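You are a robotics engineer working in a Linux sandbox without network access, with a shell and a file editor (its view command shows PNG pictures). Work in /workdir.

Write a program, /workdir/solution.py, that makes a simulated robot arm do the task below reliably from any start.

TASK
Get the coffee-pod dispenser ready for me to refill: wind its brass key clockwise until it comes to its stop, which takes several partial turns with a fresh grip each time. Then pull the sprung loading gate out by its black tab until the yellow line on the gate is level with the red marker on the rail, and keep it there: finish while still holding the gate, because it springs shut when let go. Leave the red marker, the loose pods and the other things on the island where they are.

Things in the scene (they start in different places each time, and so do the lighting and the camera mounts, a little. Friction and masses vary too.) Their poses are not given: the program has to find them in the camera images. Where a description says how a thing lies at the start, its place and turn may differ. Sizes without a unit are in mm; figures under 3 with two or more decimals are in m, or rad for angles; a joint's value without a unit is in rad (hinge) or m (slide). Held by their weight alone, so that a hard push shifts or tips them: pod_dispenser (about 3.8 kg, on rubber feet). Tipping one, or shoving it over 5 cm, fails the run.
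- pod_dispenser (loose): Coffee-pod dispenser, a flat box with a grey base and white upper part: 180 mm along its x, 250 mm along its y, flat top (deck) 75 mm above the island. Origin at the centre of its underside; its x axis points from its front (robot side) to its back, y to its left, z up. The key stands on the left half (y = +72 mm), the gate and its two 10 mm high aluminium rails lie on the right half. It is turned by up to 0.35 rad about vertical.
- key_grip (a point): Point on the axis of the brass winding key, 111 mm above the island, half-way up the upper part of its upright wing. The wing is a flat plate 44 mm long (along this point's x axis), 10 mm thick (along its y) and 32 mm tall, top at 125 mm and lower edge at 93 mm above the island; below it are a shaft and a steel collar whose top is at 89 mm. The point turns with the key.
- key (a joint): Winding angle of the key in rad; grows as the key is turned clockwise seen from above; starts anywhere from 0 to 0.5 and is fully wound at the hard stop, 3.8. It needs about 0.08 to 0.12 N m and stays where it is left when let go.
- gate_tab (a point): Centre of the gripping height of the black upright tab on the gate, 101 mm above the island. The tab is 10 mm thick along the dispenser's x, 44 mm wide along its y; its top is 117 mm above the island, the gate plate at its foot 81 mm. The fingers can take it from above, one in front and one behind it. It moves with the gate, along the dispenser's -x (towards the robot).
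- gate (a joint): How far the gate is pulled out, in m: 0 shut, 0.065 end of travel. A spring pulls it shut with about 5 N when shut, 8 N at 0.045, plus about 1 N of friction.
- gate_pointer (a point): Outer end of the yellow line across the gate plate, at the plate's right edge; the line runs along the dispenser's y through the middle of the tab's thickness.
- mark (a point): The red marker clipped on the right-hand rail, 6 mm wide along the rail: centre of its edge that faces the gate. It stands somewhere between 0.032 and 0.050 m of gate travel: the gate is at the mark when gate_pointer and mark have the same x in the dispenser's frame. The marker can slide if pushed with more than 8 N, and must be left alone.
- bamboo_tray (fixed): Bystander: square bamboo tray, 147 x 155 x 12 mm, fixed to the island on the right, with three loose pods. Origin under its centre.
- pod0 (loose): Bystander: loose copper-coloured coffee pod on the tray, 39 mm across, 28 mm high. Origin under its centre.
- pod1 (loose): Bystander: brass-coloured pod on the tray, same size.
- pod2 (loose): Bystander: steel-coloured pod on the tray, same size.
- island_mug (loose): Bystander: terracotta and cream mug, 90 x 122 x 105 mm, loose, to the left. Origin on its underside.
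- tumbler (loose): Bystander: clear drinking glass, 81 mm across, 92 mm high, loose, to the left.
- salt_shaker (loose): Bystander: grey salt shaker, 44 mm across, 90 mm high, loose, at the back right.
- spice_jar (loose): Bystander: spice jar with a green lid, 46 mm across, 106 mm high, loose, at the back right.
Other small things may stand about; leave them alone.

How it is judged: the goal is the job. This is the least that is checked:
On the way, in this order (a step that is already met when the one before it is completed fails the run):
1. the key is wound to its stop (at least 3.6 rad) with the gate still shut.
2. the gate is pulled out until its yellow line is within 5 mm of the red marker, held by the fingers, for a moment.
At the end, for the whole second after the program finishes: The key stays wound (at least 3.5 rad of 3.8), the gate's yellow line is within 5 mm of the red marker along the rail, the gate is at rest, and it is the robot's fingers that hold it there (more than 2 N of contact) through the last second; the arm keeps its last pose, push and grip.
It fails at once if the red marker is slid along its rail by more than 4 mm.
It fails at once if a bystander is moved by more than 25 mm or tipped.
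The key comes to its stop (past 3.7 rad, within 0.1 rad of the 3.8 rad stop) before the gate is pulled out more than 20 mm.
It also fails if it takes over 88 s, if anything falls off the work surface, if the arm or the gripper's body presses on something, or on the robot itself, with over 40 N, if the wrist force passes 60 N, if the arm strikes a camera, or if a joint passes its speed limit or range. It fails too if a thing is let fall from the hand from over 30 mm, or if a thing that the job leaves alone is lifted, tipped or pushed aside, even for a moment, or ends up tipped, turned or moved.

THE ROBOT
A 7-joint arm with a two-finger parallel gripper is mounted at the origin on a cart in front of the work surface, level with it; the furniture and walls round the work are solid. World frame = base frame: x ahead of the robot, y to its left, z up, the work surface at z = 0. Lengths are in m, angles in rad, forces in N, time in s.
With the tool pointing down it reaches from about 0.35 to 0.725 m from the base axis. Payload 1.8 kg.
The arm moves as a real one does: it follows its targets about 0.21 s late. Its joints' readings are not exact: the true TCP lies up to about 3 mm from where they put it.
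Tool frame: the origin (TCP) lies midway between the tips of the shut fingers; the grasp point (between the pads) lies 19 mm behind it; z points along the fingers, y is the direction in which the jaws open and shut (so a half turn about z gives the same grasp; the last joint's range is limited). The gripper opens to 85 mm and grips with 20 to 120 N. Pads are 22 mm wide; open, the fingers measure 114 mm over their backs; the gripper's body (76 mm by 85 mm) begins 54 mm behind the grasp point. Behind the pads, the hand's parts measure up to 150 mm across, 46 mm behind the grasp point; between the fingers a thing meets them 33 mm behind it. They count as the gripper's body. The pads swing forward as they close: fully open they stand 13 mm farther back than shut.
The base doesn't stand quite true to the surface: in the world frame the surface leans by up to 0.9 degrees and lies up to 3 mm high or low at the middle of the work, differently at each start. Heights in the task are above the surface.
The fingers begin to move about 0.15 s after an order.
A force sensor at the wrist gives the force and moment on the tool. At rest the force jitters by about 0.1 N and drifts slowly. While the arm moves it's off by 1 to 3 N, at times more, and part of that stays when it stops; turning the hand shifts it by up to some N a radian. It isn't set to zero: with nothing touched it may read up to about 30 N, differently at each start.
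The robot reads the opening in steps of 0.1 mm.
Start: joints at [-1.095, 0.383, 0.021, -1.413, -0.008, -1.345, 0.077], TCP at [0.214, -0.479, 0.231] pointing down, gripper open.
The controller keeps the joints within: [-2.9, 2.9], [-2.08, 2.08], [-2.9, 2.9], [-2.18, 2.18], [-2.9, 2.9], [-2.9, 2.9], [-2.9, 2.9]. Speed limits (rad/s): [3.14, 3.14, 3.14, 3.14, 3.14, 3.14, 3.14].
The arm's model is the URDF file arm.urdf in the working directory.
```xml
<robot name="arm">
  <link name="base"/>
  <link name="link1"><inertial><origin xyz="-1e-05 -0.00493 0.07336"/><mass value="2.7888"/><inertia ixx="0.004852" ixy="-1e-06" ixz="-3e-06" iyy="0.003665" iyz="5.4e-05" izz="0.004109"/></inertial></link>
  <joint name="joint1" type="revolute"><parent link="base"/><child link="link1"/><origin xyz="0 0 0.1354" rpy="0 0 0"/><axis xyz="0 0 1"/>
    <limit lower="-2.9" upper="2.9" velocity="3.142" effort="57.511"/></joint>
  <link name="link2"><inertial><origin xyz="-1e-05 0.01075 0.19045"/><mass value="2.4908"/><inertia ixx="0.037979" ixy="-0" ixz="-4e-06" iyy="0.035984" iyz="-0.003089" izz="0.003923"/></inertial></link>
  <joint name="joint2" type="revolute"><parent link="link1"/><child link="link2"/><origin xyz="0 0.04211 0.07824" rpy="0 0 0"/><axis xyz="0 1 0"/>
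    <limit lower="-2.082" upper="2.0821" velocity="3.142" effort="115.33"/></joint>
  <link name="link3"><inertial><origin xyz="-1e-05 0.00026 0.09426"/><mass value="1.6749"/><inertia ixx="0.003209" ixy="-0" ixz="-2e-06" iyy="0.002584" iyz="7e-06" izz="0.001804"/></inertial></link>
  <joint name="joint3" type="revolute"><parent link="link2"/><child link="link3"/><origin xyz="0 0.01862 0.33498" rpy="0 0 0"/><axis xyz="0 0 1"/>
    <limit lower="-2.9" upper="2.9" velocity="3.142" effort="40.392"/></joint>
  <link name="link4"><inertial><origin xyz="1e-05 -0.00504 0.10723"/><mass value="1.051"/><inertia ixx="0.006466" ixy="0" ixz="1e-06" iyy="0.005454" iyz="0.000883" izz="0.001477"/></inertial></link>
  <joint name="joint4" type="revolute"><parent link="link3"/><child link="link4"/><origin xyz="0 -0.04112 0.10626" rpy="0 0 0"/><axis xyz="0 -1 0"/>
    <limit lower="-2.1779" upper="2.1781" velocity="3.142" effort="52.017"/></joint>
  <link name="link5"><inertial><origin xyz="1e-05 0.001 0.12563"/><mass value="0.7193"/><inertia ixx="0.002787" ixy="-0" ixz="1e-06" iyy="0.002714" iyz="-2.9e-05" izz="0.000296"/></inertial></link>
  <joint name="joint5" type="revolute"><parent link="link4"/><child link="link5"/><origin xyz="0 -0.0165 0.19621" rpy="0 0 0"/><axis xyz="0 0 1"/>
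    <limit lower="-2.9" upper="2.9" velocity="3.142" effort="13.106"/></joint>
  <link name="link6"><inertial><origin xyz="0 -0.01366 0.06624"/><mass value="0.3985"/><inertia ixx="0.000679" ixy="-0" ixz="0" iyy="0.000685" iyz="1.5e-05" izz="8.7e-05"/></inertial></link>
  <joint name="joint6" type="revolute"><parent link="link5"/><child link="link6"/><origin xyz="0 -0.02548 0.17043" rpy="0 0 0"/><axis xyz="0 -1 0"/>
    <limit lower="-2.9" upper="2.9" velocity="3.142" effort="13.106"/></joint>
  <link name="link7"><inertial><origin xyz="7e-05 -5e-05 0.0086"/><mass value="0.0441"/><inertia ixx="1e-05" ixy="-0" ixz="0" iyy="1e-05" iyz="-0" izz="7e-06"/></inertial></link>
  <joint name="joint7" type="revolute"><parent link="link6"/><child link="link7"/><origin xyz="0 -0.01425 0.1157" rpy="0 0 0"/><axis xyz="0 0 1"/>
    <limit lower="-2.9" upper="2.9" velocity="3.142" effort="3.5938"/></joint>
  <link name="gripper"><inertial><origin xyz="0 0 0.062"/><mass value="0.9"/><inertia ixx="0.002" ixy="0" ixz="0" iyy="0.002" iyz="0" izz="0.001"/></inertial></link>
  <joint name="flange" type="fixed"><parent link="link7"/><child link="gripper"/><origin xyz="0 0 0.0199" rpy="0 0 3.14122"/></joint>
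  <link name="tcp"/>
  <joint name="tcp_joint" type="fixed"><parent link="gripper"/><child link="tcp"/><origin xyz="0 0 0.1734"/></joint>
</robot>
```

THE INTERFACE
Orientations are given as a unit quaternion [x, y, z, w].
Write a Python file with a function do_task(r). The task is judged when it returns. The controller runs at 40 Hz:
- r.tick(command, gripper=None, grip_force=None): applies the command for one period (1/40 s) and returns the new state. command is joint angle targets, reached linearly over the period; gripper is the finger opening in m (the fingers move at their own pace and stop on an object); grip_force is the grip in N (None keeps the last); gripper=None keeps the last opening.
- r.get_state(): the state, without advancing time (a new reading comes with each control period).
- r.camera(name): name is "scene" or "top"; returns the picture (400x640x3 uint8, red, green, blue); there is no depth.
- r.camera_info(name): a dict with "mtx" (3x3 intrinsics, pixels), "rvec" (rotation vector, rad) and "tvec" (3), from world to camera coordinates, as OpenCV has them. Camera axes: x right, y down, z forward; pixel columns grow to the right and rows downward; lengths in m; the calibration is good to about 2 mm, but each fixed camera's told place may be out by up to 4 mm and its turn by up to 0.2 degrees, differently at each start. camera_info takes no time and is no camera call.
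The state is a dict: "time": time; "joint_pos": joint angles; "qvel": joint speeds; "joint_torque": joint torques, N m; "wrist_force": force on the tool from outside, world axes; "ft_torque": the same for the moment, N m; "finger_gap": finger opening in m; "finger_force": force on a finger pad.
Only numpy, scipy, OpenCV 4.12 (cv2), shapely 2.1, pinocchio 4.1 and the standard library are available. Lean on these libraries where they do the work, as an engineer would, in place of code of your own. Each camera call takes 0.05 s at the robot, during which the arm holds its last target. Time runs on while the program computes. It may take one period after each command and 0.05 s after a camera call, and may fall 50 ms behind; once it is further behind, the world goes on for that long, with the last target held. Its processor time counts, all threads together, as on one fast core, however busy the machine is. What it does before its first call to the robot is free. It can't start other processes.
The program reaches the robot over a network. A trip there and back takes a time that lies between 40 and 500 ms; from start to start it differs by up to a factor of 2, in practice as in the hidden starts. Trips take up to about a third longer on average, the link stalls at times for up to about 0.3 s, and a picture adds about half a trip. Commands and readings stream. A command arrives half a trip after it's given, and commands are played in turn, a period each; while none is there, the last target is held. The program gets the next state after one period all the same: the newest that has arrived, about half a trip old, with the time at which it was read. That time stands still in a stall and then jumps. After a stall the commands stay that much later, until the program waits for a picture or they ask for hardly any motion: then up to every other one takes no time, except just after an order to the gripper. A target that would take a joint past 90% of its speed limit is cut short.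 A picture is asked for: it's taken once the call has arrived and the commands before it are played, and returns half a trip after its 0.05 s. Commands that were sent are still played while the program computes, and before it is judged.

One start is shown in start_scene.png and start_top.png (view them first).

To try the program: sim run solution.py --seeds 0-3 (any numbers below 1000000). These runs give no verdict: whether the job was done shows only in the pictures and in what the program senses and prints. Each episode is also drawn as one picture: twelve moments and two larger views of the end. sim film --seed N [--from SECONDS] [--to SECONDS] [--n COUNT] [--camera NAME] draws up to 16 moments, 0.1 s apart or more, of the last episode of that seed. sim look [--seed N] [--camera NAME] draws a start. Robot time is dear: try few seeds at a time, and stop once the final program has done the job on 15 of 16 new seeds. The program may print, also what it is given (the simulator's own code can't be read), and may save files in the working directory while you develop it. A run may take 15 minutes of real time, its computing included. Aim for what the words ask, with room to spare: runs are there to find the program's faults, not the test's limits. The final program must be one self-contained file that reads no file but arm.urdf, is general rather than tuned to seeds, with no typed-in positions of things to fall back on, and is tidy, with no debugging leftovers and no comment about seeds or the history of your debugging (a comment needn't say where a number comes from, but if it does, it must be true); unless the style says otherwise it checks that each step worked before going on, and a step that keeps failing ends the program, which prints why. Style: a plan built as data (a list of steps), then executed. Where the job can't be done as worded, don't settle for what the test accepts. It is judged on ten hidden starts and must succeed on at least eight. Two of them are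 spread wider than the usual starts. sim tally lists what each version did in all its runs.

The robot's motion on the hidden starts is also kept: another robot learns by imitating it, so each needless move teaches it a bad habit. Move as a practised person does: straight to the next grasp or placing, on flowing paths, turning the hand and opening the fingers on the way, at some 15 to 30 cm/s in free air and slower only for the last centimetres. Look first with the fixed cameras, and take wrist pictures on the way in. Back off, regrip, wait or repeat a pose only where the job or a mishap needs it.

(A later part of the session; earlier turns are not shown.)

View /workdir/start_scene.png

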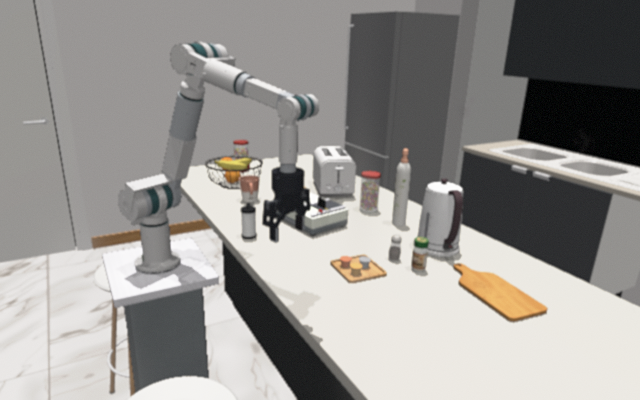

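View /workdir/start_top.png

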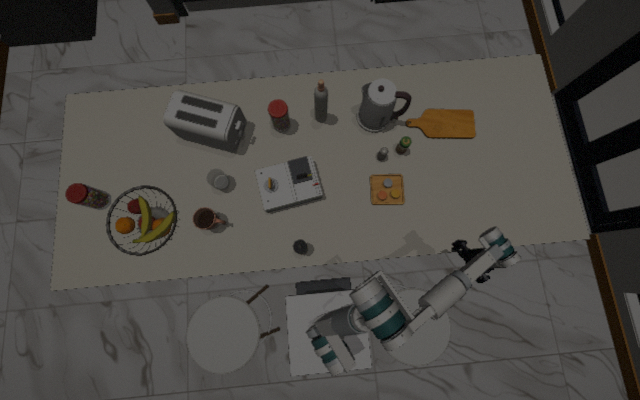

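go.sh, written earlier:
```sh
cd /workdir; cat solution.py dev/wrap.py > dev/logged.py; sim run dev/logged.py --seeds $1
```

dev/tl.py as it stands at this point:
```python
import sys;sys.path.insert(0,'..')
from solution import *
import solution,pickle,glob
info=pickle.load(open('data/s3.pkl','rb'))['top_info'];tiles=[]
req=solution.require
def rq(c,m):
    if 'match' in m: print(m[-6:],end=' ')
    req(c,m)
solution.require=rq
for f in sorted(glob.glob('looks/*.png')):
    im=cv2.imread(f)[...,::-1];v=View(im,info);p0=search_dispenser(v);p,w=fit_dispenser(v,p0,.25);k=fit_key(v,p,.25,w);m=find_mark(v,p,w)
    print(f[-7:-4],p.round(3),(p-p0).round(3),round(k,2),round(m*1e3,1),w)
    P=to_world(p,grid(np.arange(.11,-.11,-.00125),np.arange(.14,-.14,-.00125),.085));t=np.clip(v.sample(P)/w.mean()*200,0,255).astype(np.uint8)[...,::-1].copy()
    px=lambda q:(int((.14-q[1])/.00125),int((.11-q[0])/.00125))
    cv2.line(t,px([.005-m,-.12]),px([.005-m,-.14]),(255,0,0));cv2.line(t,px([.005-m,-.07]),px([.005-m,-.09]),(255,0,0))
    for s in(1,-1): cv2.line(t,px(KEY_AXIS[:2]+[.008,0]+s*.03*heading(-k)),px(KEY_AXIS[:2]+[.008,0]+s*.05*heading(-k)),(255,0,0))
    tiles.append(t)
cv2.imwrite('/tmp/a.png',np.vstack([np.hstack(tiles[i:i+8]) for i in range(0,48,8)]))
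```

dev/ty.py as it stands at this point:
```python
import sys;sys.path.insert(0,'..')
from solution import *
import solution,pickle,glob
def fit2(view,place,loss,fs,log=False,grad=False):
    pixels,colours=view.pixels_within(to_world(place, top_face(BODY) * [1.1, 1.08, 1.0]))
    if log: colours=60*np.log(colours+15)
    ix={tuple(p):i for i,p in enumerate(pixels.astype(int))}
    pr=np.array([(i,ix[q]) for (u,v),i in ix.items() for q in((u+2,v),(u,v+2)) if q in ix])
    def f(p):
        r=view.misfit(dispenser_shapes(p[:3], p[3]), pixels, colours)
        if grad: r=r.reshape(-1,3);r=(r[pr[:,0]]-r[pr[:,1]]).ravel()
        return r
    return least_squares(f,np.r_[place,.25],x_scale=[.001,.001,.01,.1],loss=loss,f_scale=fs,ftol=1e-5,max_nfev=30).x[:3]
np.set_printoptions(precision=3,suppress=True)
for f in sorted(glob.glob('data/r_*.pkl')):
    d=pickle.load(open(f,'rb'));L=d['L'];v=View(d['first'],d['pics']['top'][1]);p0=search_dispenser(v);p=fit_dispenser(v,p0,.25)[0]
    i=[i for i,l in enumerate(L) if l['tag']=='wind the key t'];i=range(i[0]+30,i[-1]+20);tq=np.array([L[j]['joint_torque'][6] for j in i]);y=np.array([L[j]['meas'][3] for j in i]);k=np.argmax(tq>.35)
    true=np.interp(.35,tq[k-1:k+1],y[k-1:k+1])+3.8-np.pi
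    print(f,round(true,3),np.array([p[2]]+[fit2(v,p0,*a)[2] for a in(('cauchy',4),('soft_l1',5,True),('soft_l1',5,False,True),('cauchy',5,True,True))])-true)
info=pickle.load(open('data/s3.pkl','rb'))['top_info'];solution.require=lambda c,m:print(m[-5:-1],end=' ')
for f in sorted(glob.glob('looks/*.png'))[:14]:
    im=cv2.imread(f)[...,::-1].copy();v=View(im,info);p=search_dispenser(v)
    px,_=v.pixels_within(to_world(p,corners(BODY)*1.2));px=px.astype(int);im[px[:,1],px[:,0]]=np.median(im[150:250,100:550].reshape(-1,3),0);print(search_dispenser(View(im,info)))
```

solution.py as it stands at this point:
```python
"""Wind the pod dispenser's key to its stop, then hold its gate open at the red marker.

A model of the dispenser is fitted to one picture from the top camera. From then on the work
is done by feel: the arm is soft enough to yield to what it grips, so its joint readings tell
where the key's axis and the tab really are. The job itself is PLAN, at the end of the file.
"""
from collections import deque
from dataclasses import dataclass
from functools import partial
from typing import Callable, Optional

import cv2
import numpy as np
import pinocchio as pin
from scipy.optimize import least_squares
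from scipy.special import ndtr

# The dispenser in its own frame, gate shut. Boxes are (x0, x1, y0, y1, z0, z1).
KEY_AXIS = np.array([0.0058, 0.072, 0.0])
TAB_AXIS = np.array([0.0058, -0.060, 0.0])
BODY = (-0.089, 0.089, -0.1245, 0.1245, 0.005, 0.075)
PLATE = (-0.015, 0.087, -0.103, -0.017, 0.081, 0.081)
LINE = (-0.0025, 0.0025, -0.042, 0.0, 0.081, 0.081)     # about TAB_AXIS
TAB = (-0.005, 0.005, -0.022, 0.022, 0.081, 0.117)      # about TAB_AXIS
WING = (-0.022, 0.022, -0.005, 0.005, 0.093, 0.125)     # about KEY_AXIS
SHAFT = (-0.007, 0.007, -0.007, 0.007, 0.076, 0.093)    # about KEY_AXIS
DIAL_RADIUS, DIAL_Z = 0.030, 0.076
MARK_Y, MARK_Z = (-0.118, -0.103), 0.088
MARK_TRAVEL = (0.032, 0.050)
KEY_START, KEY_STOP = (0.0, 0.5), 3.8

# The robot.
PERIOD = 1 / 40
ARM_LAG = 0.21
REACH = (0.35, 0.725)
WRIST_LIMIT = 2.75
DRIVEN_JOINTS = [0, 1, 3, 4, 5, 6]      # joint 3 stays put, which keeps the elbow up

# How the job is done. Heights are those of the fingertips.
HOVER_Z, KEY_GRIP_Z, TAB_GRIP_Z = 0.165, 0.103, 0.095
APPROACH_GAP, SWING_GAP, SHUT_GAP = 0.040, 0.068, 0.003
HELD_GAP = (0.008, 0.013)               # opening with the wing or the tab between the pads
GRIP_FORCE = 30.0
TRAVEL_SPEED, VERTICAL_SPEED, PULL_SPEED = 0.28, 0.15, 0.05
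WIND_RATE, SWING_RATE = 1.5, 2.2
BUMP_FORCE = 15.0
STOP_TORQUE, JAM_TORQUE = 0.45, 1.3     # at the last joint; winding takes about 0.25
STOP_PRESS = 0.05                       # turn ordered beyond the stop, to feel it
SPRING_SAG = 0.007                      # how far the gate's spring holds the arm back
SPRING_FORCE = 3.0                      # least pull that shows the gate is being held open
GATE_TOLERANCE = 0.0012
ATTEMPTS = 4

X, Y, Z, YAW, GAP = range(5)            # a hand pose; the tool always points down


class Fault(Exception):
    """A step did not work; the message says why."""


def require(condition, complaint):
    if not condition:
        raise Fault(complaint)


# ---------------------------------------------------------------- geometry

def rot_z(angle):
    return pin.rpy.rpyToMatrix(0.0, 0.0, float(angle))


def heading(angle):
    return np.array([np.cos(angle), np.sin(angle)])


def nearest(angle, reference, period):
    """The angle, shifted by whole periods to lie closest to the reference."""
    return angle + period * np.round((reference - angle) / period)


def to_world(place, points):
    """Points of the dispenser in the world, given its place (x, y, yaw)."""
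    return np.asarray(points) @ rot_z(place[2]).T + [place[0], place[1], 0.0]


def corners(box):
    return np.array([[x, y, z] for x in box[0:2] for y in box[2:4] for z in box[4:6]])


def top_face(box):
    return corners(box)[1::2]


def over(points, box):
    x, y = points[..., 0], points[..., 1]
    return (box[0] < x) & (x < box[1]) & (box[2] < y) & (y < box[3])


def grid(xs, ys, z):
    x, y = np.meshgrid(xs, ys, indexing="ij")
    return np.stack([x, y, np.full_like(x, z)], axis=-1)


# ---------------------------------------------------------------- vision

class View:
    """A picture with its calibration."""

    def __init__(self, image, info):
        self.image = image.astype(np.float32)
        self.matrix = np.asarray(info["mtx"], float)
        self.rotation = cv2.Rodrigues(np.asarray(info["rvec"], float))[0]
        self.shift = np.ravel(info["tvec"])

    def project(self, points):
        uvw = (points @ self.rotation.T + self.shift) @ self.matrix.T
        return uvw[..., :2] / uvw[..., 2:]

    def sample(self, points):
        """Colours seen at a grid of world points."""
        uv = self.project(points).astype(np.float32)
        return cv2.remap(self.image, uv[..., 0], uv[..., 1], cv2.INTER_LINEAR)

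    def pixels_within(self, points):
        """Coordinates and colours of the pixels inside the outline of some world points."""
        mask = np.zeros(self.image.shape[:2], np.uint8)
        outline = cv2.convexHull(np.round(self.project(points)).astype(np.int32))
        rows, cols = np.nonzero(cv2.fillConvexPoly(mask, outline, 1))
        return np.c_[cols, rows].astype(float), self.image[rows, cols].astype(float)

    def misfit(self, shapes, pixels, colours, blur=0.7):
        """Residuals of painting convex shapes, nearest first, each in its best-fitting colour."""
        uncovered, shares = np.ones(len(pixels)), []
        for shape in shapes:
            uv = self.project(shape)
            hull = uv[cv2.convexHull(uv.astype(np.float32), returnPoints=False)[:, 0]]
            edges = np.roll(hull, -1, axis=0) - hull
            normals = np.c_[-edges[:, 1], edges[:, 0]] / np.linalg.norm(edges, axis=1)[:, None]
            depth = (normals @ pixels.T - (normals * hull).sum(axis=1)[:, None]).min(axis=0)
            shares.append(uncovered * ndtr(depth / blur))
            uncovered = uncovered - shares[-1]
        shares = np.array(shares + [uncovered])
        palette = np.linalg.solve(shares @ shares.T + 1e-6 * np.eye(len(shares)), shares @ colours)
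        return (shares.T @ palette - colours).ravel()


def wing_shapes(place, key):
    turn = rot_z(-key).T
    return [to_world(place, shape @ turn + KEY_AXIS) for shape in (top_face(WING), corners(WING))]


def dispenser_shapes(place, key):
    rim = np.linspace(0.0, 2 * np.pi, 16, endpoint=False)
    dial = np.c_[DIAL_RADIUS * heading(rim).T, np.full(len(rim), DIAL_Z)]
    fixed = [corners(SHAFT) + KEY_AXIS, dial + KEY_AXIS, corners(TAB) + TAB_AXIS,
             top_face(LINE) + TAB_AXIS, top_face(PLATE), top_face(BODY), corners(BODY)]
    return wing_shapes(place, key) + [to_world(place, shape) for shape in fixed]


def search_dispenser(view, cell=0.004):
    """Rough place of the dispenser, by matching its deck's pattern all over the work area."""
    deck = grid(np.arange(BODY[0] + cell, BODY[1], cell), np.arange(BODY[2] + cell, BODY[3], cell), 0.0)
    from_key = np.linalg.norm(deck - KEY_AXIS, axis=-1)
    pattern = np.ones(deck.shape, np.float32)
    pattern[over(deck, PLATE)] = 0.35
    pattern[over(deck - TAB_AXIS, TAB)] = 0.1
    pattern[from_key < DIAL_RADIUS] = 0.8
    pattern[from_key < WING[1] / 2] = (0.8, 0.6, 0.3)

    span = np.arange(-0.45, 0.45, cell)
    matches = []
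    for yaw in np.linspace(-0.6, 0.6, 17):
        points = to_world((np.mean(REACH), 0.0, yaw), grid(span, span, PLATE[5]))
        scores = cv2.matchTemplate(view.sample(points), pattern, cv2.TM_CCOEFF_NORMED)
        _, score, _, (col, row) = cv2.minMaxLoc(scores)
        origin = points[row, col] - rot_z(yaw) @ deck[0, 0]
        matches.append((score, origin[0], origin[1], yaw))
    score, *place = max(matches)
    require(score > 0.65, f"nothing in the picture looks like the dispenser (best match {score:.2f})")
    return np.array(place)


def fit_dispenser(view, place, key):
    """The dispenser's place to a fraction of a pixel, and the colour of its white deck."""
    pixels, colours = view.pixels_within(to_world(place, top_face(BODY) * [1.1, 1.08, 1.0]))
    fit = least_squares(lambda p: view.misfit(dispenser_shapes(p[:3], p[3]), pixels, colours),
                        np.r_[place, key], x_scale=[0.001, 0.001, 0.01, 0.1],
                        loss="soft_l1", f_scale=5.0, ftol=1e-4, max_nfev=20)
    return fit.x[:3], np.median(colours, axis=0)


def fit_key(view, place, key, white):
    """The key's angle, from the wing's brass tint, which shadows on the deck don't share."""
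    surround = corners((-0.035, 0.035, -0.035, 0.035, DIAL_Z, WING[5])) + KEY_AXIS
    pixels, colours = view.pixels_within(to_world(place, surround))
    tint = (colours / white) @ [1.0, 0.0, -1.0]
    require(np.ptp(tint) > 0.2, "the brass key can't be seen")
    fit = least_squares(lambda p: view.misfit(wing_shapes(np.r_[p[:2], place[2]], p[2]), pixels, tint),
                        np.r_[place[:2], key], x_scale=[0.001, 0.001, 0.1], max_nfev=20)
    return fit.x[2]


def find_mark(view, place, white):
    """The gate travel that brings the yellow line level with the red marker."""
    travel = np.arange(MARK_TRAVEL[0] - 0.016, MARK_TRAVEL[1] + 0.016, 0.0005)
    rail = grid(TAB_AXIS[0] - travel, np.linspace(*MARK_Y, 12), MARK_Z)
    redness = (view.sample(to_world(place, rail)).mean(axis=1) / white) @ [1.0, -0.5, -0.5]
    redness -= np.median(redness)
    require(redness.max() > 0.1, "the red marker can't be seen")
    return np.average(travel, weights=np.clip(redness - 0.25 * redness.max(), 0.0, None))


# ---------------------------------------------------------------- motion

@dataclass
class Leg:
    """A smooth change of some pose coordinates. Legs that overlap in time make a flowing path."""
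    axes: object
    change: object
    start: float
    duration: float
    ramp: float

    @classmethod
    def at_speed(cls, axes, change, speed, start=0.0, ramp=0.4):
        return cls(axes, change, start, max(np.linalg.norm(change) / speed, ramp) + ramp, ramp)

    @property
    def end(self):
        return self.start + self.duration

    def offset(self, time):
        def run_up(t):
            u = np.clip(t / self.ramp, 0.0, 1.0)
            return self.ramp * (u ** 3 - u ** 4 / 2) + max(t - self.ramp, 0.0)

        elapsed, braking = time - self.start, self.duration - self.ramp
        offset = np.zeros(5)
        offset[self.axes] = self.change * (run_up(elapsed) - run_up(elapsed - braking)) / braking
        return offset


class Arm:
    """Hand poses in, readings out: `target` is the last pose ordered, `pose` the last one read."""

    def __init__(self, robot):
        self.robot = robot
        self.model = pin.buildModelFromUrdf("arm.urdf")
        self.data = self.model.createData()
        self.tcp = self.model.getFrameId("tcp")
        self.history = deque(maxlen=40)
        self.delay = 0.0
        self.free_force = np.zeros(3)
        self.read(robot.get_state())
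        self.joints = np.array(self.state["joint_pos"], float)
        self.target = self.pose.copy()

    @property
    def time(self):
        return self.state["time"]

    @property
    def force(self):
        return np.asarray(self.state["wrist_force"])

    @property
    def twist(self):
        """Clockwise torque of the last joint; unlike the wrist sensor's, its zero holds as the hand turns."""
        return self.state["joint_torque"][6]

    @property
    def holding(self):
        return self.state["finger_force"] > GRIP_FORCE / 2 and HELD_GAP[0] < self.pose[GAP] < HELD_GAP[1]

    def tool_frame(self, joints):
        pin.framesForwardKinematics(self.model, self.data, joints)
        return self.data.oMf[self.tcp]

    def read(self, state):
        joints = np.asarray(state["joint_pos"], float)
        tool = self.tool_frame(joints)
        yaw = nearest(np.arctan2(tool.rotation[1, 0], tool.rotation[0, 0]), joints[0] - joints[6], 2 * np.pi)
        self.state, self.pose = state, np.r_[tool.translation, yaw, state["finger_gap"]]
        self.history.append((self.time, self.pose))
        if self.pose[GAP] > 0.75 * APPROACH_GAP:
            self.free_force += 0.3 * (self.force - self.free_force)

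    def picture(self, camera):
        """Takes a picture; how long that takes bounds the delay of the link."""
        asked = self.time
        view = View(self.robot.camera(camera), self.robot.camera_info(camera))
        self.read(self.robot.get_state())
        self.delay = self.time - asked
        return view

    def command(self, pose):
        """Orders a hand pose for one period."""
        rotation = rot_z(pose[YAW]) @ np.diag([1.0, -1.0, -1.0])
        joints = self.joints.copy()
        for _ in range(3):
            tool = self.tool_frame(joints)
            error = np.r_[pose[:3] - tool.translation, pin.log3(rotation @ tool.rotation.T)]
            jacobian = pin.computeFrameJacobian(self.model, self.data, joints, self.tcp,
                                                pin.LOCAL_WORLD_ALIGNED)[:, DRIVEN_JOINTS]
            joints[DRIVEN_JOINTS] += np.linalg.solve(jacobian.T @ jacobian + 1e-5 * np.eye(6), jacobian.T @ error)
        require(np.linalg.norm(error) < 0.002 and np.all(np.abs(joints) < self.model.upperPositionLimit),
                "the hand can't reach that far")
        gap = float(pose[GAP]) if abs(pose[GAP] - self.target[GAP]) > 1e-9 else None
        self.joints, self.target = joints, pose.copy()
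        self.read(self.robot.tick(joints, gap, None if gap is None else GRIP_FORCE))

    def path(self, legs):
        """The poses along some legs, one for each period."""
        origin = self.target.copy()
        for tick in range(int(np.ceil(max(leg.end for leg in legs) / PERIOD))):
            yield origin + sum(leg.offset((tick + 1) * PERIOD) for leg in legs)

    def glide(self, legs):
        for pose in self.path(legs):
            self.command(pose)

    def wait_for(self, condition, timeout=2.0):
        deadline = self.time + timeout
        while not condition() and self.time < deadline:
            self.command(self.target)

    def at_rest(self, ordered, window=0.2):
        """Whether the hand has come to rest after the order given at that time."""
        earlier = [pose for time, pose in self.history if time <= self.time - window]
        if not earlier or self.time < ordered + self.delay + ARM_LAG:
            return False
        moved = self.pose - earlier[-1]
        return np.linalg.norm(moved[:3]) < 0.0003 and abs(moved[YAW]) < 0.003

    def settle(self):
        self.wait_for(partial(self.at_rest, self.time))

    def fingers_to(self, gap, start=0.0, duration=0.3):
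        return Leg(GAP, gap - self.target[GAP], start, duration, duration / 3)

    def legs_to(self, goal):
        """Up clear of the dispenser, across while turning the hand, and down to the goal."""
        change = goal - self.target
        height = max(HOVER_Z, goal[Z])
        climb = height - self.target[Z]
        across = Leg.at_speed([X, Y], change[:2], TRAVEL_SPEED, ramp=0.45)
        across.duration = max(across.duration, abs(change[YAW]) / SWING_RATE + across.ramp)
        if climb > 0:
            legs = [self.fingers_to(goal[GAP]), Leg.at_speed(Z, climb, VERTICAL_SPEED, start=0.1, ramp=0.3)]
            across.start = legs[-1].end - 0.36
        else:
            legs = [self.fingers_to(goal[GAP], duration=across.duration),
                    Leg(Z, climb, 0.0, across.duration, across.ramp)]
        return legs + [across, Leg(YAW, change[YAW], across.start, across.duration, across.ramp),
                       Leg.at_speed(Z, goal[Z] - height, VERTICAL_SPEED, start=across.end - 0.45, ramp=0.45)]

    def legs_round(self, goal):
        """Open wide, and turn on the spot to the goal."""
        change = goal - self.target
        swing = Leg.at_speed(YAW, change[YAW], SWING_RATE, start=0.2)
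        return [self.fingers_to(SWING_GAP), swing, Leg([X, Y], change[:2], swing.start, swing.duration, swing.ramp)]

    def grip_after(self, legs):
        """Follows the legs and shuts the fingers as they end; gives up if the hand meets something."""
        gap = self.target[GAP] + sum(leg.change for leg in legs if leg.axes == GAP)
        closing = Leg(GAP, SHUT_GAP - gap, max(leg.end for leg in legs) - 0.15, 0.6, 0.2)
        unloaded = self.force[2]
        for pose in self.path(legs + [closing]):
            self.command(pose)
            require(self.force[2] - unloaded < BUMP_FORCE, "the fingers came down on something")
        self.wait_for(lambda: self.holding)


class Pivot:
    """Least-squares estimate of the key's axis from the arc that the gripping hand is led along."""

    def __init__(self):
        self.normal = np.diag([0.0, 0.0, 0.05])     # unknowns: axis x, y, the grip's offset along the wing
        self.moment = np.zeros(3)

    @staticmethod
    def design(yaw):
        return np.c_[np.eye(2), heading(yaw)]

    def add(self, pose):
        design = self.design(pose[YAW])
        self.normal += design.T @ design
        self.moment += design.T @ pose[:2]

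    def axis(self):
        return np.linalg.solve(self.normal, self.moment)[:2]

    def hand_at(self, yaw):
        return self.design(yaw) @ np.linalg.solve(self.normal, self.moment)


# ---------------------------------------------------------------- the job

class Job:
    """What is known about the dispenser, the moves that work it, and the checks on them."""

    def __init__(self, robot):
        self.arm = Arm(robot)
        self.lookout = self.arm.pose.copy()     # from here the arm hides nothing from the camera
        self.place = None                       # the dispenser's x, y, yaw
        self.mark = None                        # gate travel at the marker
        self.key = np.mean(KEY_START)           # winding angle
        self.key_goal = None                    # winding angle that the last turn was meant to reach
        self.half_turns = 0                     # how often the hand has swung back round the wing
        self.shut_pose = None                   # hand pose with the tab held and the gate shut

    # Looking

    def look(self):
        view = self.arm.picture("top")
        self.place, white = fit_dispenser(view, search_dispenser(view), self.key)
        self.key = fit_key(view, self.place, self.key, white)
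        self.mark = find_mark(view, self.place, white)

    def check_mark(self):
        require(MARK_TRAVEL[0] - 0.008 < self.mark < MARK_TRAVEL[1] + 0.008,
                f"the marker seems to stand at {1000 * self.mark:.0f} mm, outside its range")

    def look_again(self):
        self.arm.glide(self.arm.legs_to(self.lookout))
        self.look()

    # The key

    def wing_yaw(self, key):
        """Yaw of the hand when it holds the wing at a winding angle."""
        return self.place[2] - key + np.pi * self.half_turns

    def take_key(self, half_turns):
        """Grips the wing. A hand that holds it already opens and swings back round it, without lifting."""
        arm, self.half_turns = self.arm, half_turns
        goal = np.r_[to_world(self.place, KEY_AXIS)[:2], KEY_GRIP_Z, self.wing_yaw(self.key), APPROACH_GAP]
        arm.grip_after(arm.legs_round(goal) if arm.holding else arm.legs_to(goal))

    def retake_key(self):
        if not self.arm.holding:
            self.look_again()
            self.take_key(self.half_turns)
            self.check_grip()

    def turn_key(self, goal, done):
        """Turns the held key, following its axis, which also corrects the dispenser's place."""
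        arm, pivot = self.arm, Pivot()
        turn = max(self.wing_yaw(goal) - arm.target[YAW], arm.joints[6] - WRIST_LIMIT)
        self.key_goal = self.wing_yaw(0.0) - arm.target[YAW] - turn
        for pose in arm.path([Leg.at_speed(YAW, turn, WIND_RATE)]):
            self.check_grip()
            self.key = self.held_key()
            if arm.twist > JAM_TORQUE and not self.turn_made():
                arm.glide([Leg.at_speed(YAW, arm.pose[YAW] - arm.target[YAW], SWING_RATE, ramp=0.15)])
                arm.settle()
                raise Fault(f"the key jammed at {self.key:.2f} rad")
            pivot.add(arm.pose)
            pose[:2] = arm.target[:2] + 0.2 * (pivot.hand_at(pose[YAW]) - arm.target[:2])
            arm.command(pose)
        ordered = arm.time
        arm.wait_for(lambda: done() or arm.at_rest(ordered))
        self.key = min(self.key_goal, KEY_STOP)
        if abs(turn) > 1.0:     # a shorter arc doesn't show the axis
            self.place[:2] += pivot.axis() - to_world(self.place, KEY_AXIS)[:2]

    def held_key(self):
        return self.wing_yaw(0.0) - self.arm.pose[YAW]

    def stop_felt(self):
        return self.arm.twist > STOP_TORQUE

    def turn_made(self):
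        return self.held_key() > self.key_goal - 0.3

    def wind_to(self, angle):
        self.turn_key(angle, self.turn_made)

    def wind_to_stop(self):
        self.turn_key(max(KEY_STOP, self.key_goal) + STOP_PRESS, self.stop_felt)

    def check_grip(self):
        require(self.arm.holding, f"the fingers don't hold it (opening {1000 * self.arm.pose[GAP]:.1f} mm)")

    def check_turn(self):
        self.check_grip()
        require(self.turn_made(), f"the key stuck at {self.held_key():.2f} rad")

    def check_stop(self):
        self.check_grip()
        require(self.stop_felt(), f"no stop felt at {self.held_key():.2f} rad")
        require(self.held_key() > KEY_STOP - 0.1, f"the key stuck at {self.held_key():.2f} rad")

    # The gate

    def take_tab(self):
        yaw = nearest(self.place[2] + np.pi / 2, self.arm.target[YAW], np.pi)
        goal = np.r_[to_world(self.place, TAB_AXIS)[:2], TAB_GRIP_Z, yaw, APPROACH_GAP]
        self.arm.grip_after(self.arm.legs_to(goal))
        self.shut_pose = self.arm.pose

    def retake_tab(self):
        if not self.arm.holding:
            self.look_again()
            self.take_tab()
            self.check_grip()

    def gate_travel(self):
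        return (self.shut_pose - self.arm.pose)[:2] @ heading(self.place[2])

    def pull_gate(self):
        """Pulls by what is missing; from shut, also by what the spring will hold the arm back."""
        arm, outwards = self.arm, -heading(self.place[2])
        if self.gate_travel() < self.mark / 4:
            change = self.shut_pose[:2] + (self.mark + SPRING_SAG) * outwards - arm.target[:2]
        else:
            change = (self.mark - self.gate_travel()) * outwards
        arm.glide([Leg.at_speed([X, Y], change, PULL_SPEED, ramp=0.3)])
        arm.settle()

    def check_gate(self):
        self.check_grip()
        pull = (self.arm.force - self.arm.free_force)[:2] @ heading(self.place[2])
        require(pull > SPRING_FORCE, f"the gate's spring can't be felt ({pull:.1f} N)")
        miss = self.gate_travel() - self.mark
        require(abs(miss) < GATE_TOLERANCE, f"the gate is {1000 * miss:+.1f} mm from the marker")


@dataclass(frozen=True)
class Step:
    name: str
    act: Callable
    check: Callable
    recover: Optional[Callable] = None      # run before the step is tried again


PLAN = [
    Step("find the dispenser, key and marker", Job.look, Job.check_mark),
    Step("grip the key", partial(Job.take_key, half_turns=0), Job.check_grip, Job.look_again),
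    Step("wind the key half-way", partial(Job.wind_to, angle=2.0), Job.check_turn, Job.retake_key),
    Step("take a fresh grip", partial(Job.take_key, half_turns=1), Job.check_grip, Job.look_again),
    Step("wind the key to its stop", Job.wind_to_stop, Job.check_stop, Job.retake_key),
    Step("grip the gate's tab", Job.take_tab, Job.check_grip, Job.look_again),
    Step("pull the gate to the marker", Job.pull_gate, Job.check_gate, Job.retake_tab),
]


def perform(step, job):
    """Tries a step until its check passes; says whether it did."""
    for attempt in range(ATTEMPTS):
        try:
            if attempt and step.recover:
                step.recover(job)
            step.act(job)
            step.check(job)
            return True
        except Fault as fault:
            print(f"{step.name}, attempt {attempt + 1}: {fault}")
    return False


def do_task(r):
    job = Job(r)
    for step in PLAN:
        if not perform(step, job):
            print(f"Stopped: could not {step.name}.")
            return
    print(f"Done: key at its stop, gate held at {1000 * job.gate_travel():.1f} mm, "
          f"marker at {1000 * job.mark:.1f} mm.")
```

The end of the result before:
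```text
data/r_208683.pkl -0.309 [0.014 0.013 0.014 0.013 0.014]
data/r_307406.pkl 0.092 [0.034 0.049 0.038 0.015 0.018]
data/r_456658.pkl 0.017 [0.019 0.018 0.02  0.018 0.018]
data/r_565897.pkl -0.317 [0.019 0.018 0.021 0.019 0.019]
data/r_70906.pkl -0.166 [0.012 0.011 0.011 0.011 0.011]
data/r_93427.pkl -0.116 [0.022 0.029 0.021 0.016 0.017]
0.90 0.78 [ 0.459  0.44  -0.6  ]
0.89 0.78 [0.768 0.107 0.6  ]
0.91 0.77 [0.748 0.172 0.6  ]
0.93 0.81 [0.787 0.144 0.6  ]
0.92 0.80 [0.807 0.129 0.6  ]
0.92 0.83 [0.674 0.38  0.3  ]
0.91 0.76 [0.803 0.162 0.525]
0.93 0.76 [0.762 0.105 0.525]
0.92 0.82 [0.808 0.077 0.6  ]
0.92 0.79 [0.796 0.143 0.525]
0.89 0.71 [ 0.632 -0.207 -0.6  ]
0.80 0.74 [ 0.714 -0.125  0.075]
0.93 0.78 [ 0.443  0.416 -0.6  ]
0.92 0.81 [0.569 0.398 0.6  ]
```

```bash
cd /workdir; python3 - <<'E'
s=open('solution.py').read()
def rep(a,b):
    global s
    assert s.count(a)==1,a
    s=s.replace(a,b)
def between(a,b,new):
    global s
    i=s.index(a);j=s.index(b,i);s=s[:i]+new+s[j:]
between("\n    def pixels_within","def wing_shapes",'''

class Patch:
    """The pixels inside the outline of some world points, to be compared with a model."""

    def __init__(self, view, points):
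        outline = cv2.convexHull(np.round(view.project(points)).astype(np.int32))
        mask = cv2.fillConvexPoly(np.zeros(view.image.shape[:2], np.uint8), outline, 1)
        rows, cols = np.nonzero(mask)
        self.view, self.pixels, self.colours = view, np.c_[cols, rows], view.image[rows, cols].astype(float)
        index = np.full(mask.shape, -1)
        index[rows, cols] = np.arange(len(rows))
        pairs = np.c_[[index[:-2].ravel(), index[2:].ravel()], [index[:, :-2].ravel(), index[:, 2:].ravel()]]
        self.pairs = pairs[:, pairs.min(axis=0) >= 0]

    def contrasts(self, values):
        """Differences between nearby pixels, which a shadow changes only along its edge."""
        return values[self.pairs[0]] - values[self.pairs[1]]

    def cover(self, shape, blur=0.7):
        """The share of each pixel that a convex shape covers."""
        uv = self.view.project(shape)
        hull = uv[cv2.convexHull(uv.astype(np.float32), returnPoints=False)[:, 0]]
        edges = np.roll(hull, -1, axis=0) - hull
        normals = np.c_[-edges[:, 1], edges[:, 0]] / np.linalg.norm(edges, axis=1)[:, None]
        depth = (normals @ self.pixels.T - (normals * hull).sum(axis=1)[:, None]).min(axis=0)
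        return ndtr(depth / blur)

    def misfit(self, shapes, values):
        """Contrast residuals of painting the shapes, nearest first, each in its best-fitting colour."""
        uncovered, shares = np.ones(len(self.pixels)), []
        for shape in shapes:
            shares.append(uncovered * self.cover(shape))
            uncovered = uncovered - shares[-1]
        model, seen = self.contrasts(np.transpose(shares)), self.contrasts(values)
        palette = np.linalg.solve(model.T @ model + 1e-6 * np.eye(len(shapes)), model.T @ seen)
        return (model @ palette - seen).ravel()


''')
rep('''def search_dispenser(''','''def fine_detail(rgb):
    """Brightness and warmth of colour, freed of the lighting's strength, cast and broad shadows."""
    log = np.log(rgb + 10.0)
    channels = cv2.GaussianBlur(np.dstack([log.mean(axis=2), 2.0 * (log[..., 0] - log[..., 2])]), (0, 0), 1.0)
    return np.clip(channels - cv2.GaussianBlur(channels, (0, 0), 3.0), -0.3, 0.3)


def search_dispenser(''')
between("    pattern = np.ones","    span =",'''    pattern = np.full(deck.shape, 110.0, np.float32)
    pattern[over(deck, PLATE)] = 40.0
    pattern[over(deck - TAB_AXIS, TAB)] = 15.0
    pattern[from_key < DIAL_RADIUS] = 90.0
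    pattern[over(deck - KEY_AXIS, WING)] = (100.0, 75.0, 35.0)
    pattern = fine_detail(pattern)

''')
rep("cv2.matchTemplate(view.sample(points),","cv2.matchTemplate(fine_detail(view.sample(points)),")
between("def fit_dispenser","# ---------------------------------------------------------------- motion",'''def fit_dispenser(view, place, key):
    """The dispenser's place to a fraction of a pixel, and the colour of its white deck."""
    patch = Patch(view, to_world(place, top_face(BODY) * [1.12, 1.1, 1.0]))
    fit = least_squares(lambda p: patch.misfit(dispenser_shapes(p[:3], p[3]), patch.colours),
                        np.r_[place, key], x_scale=[0.001, 0.001, 0.01, 0.1],
                        loss="soft_l1", f_scale=5.0, ftol=1e-4, max_nfev=25)
    return fit.x[:3], np.median(patch.colours, axis=0)


def fit_key(view, place, key, white):
    """The key's angle, from the wing's brass tint, which its shadow doesn't share."""
    patch = Patch(view, to_world(place, corners((-0.035, 0.035, -0.035, 0.035, DIAL_Z, WING[5])) + KEY_AXIS))
    tint = (patch.colours / white) @ [1.0, 0.0, -1.0]
    require(np.ptp(tint) > 0.2, "the brass key can't be seen")
    fit = least_squares(lambda p: patch.misfit(wing_shapes(np.r_[p[:2], place[2]], p[2]), tint),
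                        np.r_[place[:2], key], x_scale=[0.001, 0.001, 0.1], max_nfev=25)
    return fit.x[2]


def find_stripe(view, place, white, stripe):
    """Where a coloured stripe lies along the gate's travel, from the middle of the shut tab."""
    travel = np.arange(stripe.travel[0] - 0.016, stripe.travel[1] + 0.016, 0.0005)
    points = grid(TAB_AXIS[0] - travel, np.linspace(*stripe.ys, 12), stripe.z)
    tint = (view.sample(to_world(place, points)).mean(axis=1) / white) @ stripe.tint
    tint -= np.median(tint)
    require(tint.max() > 0.08, f"the {stripe.name} can't be seen")
    return np.average(travel, weights=np.clip(tint - 0.25 * tint.max(), 0.0, None))


''')
rep('''MARK_Y, MARK_Z = (-0.118, -0.103), 0.088
MARK_TRAVEL = (0.032, 0.050)
KEY_START, KEY_STOP = (0.0, 0.5), 3.8
''','''KEY_START, KEY_STOP = (0.0, 0.5), 3.8

# Coloured stripes: the range of gate travel they lie in, their extent in y, height and RGB weights.
Stripe = namedtuple("Stripe", "name travel ys z tint")
POINTER = Stripe("yellow line", (0.0, 0.0), (-0.100, -0.088), 0.081, (0.5, 0.5, -1.0))
MARKER = Stripe("red marker", (0.032, 0.050), (-0.118, -0.103), 0.088, (1.0, -0.5, -0.5))
''')
rep("import deque","import deque, namedtuple")
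rep("find_mark(view, self.place, white)","find_stripe(view, self.place, white, MARKER) - find_stripe(view, self.place, white, POINTER)")
s=s.replace("MARK_TRAVEL[","MARKER.travel[")
rep("SPRING_SAG = 0.007  ","SPRING_SAG = 0.0082 ")
rep("STOP_PRESS = 0.05  ","STOP_PRESS = 0.06  ")
rep("GATE_TOLERANCE = 0.0012","GATE_TOLERANCE = 0.0014")
rep('''            pose[:2] = arm.target[:2] + 0.2 * (pivot.hand_at(pose[YAW]) - arm.target[:2])
''','''            unstrained = np.r_[pivot.hand_at(pose[YAW]), arm.pose[Z]]
            pose[:3] = arm.target[:3] + 0.2 * (unstrained - arm.target[:3])
''')
rep('''        unloaded = self.force[2]
''','')
rep('''            require(self.force[2] - unloaded < BUMP_FORCE, "the fingers came down on something")
''','''            bumped = self.fingers_open and self.force[2] - self.start_force[2] > BUMP_FORCE
            require(not bumped, "the fingers came down on something")
''')
rep('''        if self.pose[GAP] > 0.75 * APPROACH_GAP:
            self.free_force += 0.3 * (self.force - self.free_force)
''','''        if self.fingers_open:
            self.free_force = self.force
''')
rep('''        self.free_force = np.zeros(3)
        self.read(robot.get_state())
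''','''        self.read(robot.get_state())
        self.start_force = self.force
        self.free_force = self.force            # as read when the fingers were last open
''')
rep('''    @property
    def holding(''','''    @property
    def fingers_open(self):
        return self.pose[GAP] > 0.75 * APPROACH_GAP

    @property
    def holding(''')
open('solution.py','w').write(s)
E
cd dev; cat > tz.py <<'E'
import sys;sys.path.insert(0,'..')
from solution import *
import solution,pickle,glob,time
np.set_printoptions(precision=3,suppress=True,linewidth=200)
info=pickle.load(open('data/s3.pkl','rb'))['top_info'];sc=[];R=[]
def rq(c,m):
    if 'match' in m: sc.append(float(m[m.rindex(' '):-1]))
    elif not c: print('FAULT',m)
solution.require=rq
for f in sorted(glob.glob('looks/*.png')):
    im=cv2.imread(f)[...,::-1].copy();v=View(im,info);t=time.process_time();p0=search_dispenser(v);p,w=fit_dispenser(v,p0,.25)
    R.append([*(p-p0),fit_key(v,p,.25,w),1e3*find_stripe(v,p,w,MARKER),1e3*find_stripe(v,p,w,POINTER),time.process_time()-t])
    px=Patch(v,to_world(p,corners(BODY)*1.2)).pixels;im[px[:,1],px[:,0]]=np.median(im[150:250,100:550].reshape(-1,3),0);search_dispenser(View(im,info))
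R=np.array(R);print('true',sorted(sc[::2])[:6],'false',sorted(sc[1::2])[-5:]);print(R.min(0),R.max(0),R.mean(0),R.std(0),np.sort(R[:,4]-R[:,5]),sep='\n')
for f in sorted(glob.glob('data/r_*.pkl')):
    d=pickle.load(open(f,'rb'));L=d['L'];v=View(d['first'],d['pics']['top'][1]);p0=search_dispenser(v);p,w=fit_dispenser(v,p0,.25)
    i=[i for i,l in enumerate(L) if l['tag']=='wind the key t'];i=range(i[0]+30,i[-1]+20);tq=np.array([L[j]['joint_torque'][6] for j in i]);y=np.array([L[j]['meas'][3] for j in i]);k=np.argmax(tq>.35)
    true=np.interp(.35,tq[k-1:k+1],y[k-1:k+1])+3.8-np.pi
    v2=View(*d['pics']['top']);tr=d['travel'][-1]/1e3
    print(f,sc[-1],p,round(p[2]-true,3),np.array([fit_key(v,p,.25,w),1e3*find_stripe(v,p,w,MARKER),1e3*find_stripe(v,p,w,POINTER),d['mark']*1e3]),'end: line,mark',np.array([find_stripe(v2,p,w,POINTER._replace(travel=(tr+.004,tr-.004),ys=(-.096,-.086),tint=(0,1,-1))),find_stripe(v2,p,w,MARKER),tr])*1e3)
E
python3 tz.py
```

```text
true [0.59, 0.6, 0.61, 0.62, 0.62, 0.63] false [0.4, 0.4, 0.42, 0.43, 0.44]
[-0.007 -0.005 -0.024 -0.007 31.929 -0.85   0.265]
[-0.     0.002  0.068  0.486 49.579  0.926  0.433]
[-0.004 -0.002  0.023  0.251 40.529 -0.028  0.323]
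[0.002 0.001 0.019 0.135 5.349 0.456 0.041]
[32.116 32.349 33.06  33.205 33.484 33.533 33.709 33.962 34.085 34.594 34.667 34.778 34.999 35.487 35.575 35.963 36.496 37.838 40.191 40.301 40.428 40.595 41.133 41.326 41.989 42.136 42.379 42.419
 42.53  42.894 43.003 43.111 43.445 43.561 44.019 45.467 45.677 46.116 46.228 46.413 46.459 46.518 47.295 47.545 47.965 48.001 48.794 48.938]
data/r_208683.pkl 0.7 [ 0.657 -0.067 -0.295] 0.014 [ 0.284 38.146  0.189 37.517] end: line,mark [37.628 38.503 37.5  ]
FAULT the yellow line can't be seen
FAULT the red marker can't be seen
data/r_307406.pkl 0.62 [ 0.618 -0.136  0.107] 0.015 [ 0.371 33.504 -0.144 35.863] end: line,mark [39.575 22.804 35.78 ]
data/r_456658.pkl 0.69 [0.532 0.177 0.035] 0.018 [ 0.36  36.714  0.069 36.598] end: line,mark [36.74  36.687 36.59 ]
data/r_565897.pkl 0.64 [ 0.509  0.1   -0.299] 0.018 [ 0.483 33.65   0.013 33.729] end: line,mark [34.486 33.567 33.68 ]
data/r_70906.pkl 0.71 [ 0.503  0.11  -0.155] 0.01 [ 0.024 38.776  0.36  38.009] end: line,mark [38.271 38.906 37.92 ]
data/r_93427.pkl 0.63 [ 0.54  -0.001 -0.102] 0.014 [ 0.231 37.804  0.104 39.314] end: line,mark [40.707 37.823 39.27 ]
```

```bash
cd /workdir; sed -i 's/score > 0.65/score > 0.45/' solution.py; cd dev; python3 - <<'E'
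import sys;sys.path.insert(0,'..')
from solution import *
import pickle,glob
info=pickle.load(open('data/s3.pkl','rb'))['top_info'];rng=np.random.default_rng(0);E=[]
for f in sorted(glob.glob('looks/*.png')):
    v=View(cv2.imread(f)[...,::-1],info);p0=search_dispenser(v);p,w=fit_dispenser(v,p0,.25)
    for _ in range(4):
        E.append(np.abs(fit_dispenser(v,p0+rng.choice([-1,1],3)*[.005,.005,.05],.25)[0]-p))
E=np.array(E);print(np.sort(E,0)[-6:].round(4))
E
sh go.sh 111; sh go.sh 0-2
```

```text
[[0.0006 0.0002 0.0041]
 [0.0006 0.0002 0.0047]
 [0.0006 0.0003 0.0049]
 [0.0007 0.0003 0.005 ]
 [0.0007 0.0003 0.0052]
 [0.0007 0.0004 0.0054]]
seed 111: ran (20.82 s, 0.2 s of it while the program computed)
  peaks (forces smoothed over 0.04 s; joint_speed as a share of its limit): {'wrist_N': 10.72, 'joint_speed': 0.72}
  printed:
      t=0.16 find the dispenser, key  place=[ 0.6177 -0.136   0.1071] key=0.371 held=1.256 twist=0.00 delay=0.16
      t=3.86 grip the key             place=[ 0.6177 -0.136   0.1071] key=0.371 held=0.378 twist=-0.20 delay=0.16
      t=5.38 wind the key half-way    place=[ 0.6163 -0.1328  0.1071] key=2.000 held=1.723 twist=0.23 delay=0.16
      t=8.11 take a fresh grip        place=[ 0.6163 -0.1328  0.1071] key=2.000 held=2.000 twist=0.03 delay=0.16
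      t=10.03 wind the key to its stop place=[ 0.6161 -0.1328  0.1071] key=3.800 held=3.821 twist=0.47 delay=0.16
      t=12.43 grip the gate's tab      place=[ 0.6161 -0.1328  0.1071] key=3.800 held=4.713 twist=-0.11 delay=0.16
    pull the gate to the marker, attempt 1: the gate is +1.8 mm from the marker
    pull the gate to the marker, attempt 2: the gate is +1.8 mm from the marker
    pull the gate to the marker, attempt 3: the gate is +1.4 mm from the marker
      t=17.06 pull the gate to the mar place=[ 0.6161 -0.1328  0.1071] key=3.800 held=4.709 twist=-0.07 delay=0.16
    Done: key at its stop, gate held at 33.7 mm, marker at 33.6 mm.
      after [np.float64(33.67), np.float64(33.7), np.float64(33.7), np.float64(33.7)] sag [3.1 0.3 0.5]
      log 307406
seed 111 drawn, picture: /workdir/pics/film_14_111.png
1 run
seed 0: ran (18.42 s, 0.23 s of it while the program computed)
  peaks (forces smoothed over 0.04 s; joint_speed as a share of its limit): {'wrist_N': 11.5, 'joint_speed': 0.72}
  printed:
      t=0.18 find the dispenser, key  place=[ 0.6041 -0.0784 -0.3414] key=0.365 held=0.798 twist=0.00 delay=0.18
      t=4.11 grip the key             place=[ 0.6041 -0.0784 -0.3414] key=0.365 held=0.370 twist=-0.09 delay=0.18
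      t=5.60 wind the key half-way    place=[ 0.5989 -0.0794 -0.3414] key=2.000 held=1.779 twist=0.23 delay=0.18
      t=8.26 take a fresh grip        place=[ 0.5989 -0.0794 -0.3414] key=2.000 held=2.000 twist=0.04 delay=0.18
      t=10.18 wind the key to its stop place=[ 0.5989 -0.0795 -0.3414] key=3.800 held=3.822 twist=0.46 delay=0.18
      t=12.61 grip the gate's tab      place=[ 0.5989 -0.0795 -0.3414] key=3.800 held=4.712 twist=-0.12 delay=0.18
      t=14.61 pull the gate to the mar place=[ 0.5989 -0.0795 -0.3414] key=3.800 held=4.711 twist=0.04 delay=0.18
    Done: key at its stop, gate held at 48.3 mm, marker at 48.2 mm.
      after [np.float64(48.39), np.float64(48.39), np.float64(48.39), np.float64(48.41)] sag [ 7.5 -2.8  0.6]
      log 43556
seed 1: ran (18.52 s, 0.24 s of it while the program computed)
  peaks (forces smoothed over 0.04 s; joint_speed as a share of its limit): {'wrist_N': 11.33, 'joint_speed': 0.72}
  printed:
      t=0.19 find the dispenser, key  place=[ 0.5586 -0.0098  0.3108] key=0.169 held=1.461 twist=0.01 delay=0.19
      t=4.16 grip the key             place=[ 0.5586 -0.0098  0.3108] key=0.169 held=0.175 twist=0.18 delay=0.19
      t=5.78 wind the key half-way    place=[ 0.5602 -0.016   0.3108] key=2.000 held=1.766 twist=0.25 delay=0.19
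      t=8.46 take a fresh grip        place=[ 0.5602 -0.016   0.3108] key=2.000 held=1.998 twist=-0.01 delay=0.19
      t=10.36 wind the key to its stop place=[ 0.5603 -0.0161  0.3108] key=3.800 held=3.824 twist=0.48 delay=0.19
      t=12.78 grip the gate's tab      place=[ 0.5603 -0.0161  0.3108] key=3.800 held=4.714 twist=-0.12 delay=0.19
      t=14.63 pull the gate to the mar place=[ 0.5603 -0.0161  0.3108] key=3.800 held=4.707 twist=-0.35 delay=0.19
    Done: key at its stop, gate held at 39.5 mm, marker at 39.5 mm.
      after [np.float64(39.54), np.float64(39.5), np.float64(39.5), np.float64(39.54)] sag [7.7 2.4 0.8]
      log 69717
seed 2: ran (18.4 s, 0.23 s of it while the program computed)
  peaks (forces smoothed over 0.04 s; joint_speed as a share of its limit): {'wrist_N': 11.99, 'joint_speed': 0.72}
  printed:
      t=0.16 find the dispenser, key  place=[ 0.646  -0.0478 -0.2887] key=0.293 held=0.857 twist=0.01 delay=0.16
      t=4.23 grip the key             place=[ 0.646  -0.0478 -0.2887] key=0.293 held=0.297 twist=-0.15 delay=0.16
      t=5.78 wind the key half-way    place=[ 0.6405 -0.0502 -0.2887] key=2.000 held=1.810 twist=0.24 delay=0.16
      t=8.43 take a fresh grip        place=[ 0.6405 -0.0502 -0.2887] key=2.000 held=1.999 twist=0.01 delay=0.16
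      t=10.31 wind the key to its stop place=[ 0.6404 -0.0503 -0.2887] key=3.800 held=3.828 twist=0.54 delay=0.16
      t=12.71 grip the gate's tab      place=[ 0.6404 -0.0503 -0.2887] key=3.800 held=4.713 twist=-0.12 delay=0.16
      t=14.63 pull the gate to the mar place=[ 0.6404 -0.0503 -0.2887] key=3.800 held=4.711 twist=0.03 delay=0.16
    Done: key at its stop, gate held at 45.8 mm, marker at 45.5 mm.
      after [np.float64(45.88), np.float64(45.88), np.float64(45.89), np.float64(45.88)] sag [ 7.4 -2.4  0.5]
      log 64599
seed 0 drawn, picture: /workdir/pics/film_17_0.png
seed 1 drawn, picture: /workdir/pics/film_17_1.png
seed 2 drawn, picture: /workdir/pics/film_17_2.png
3 run
```

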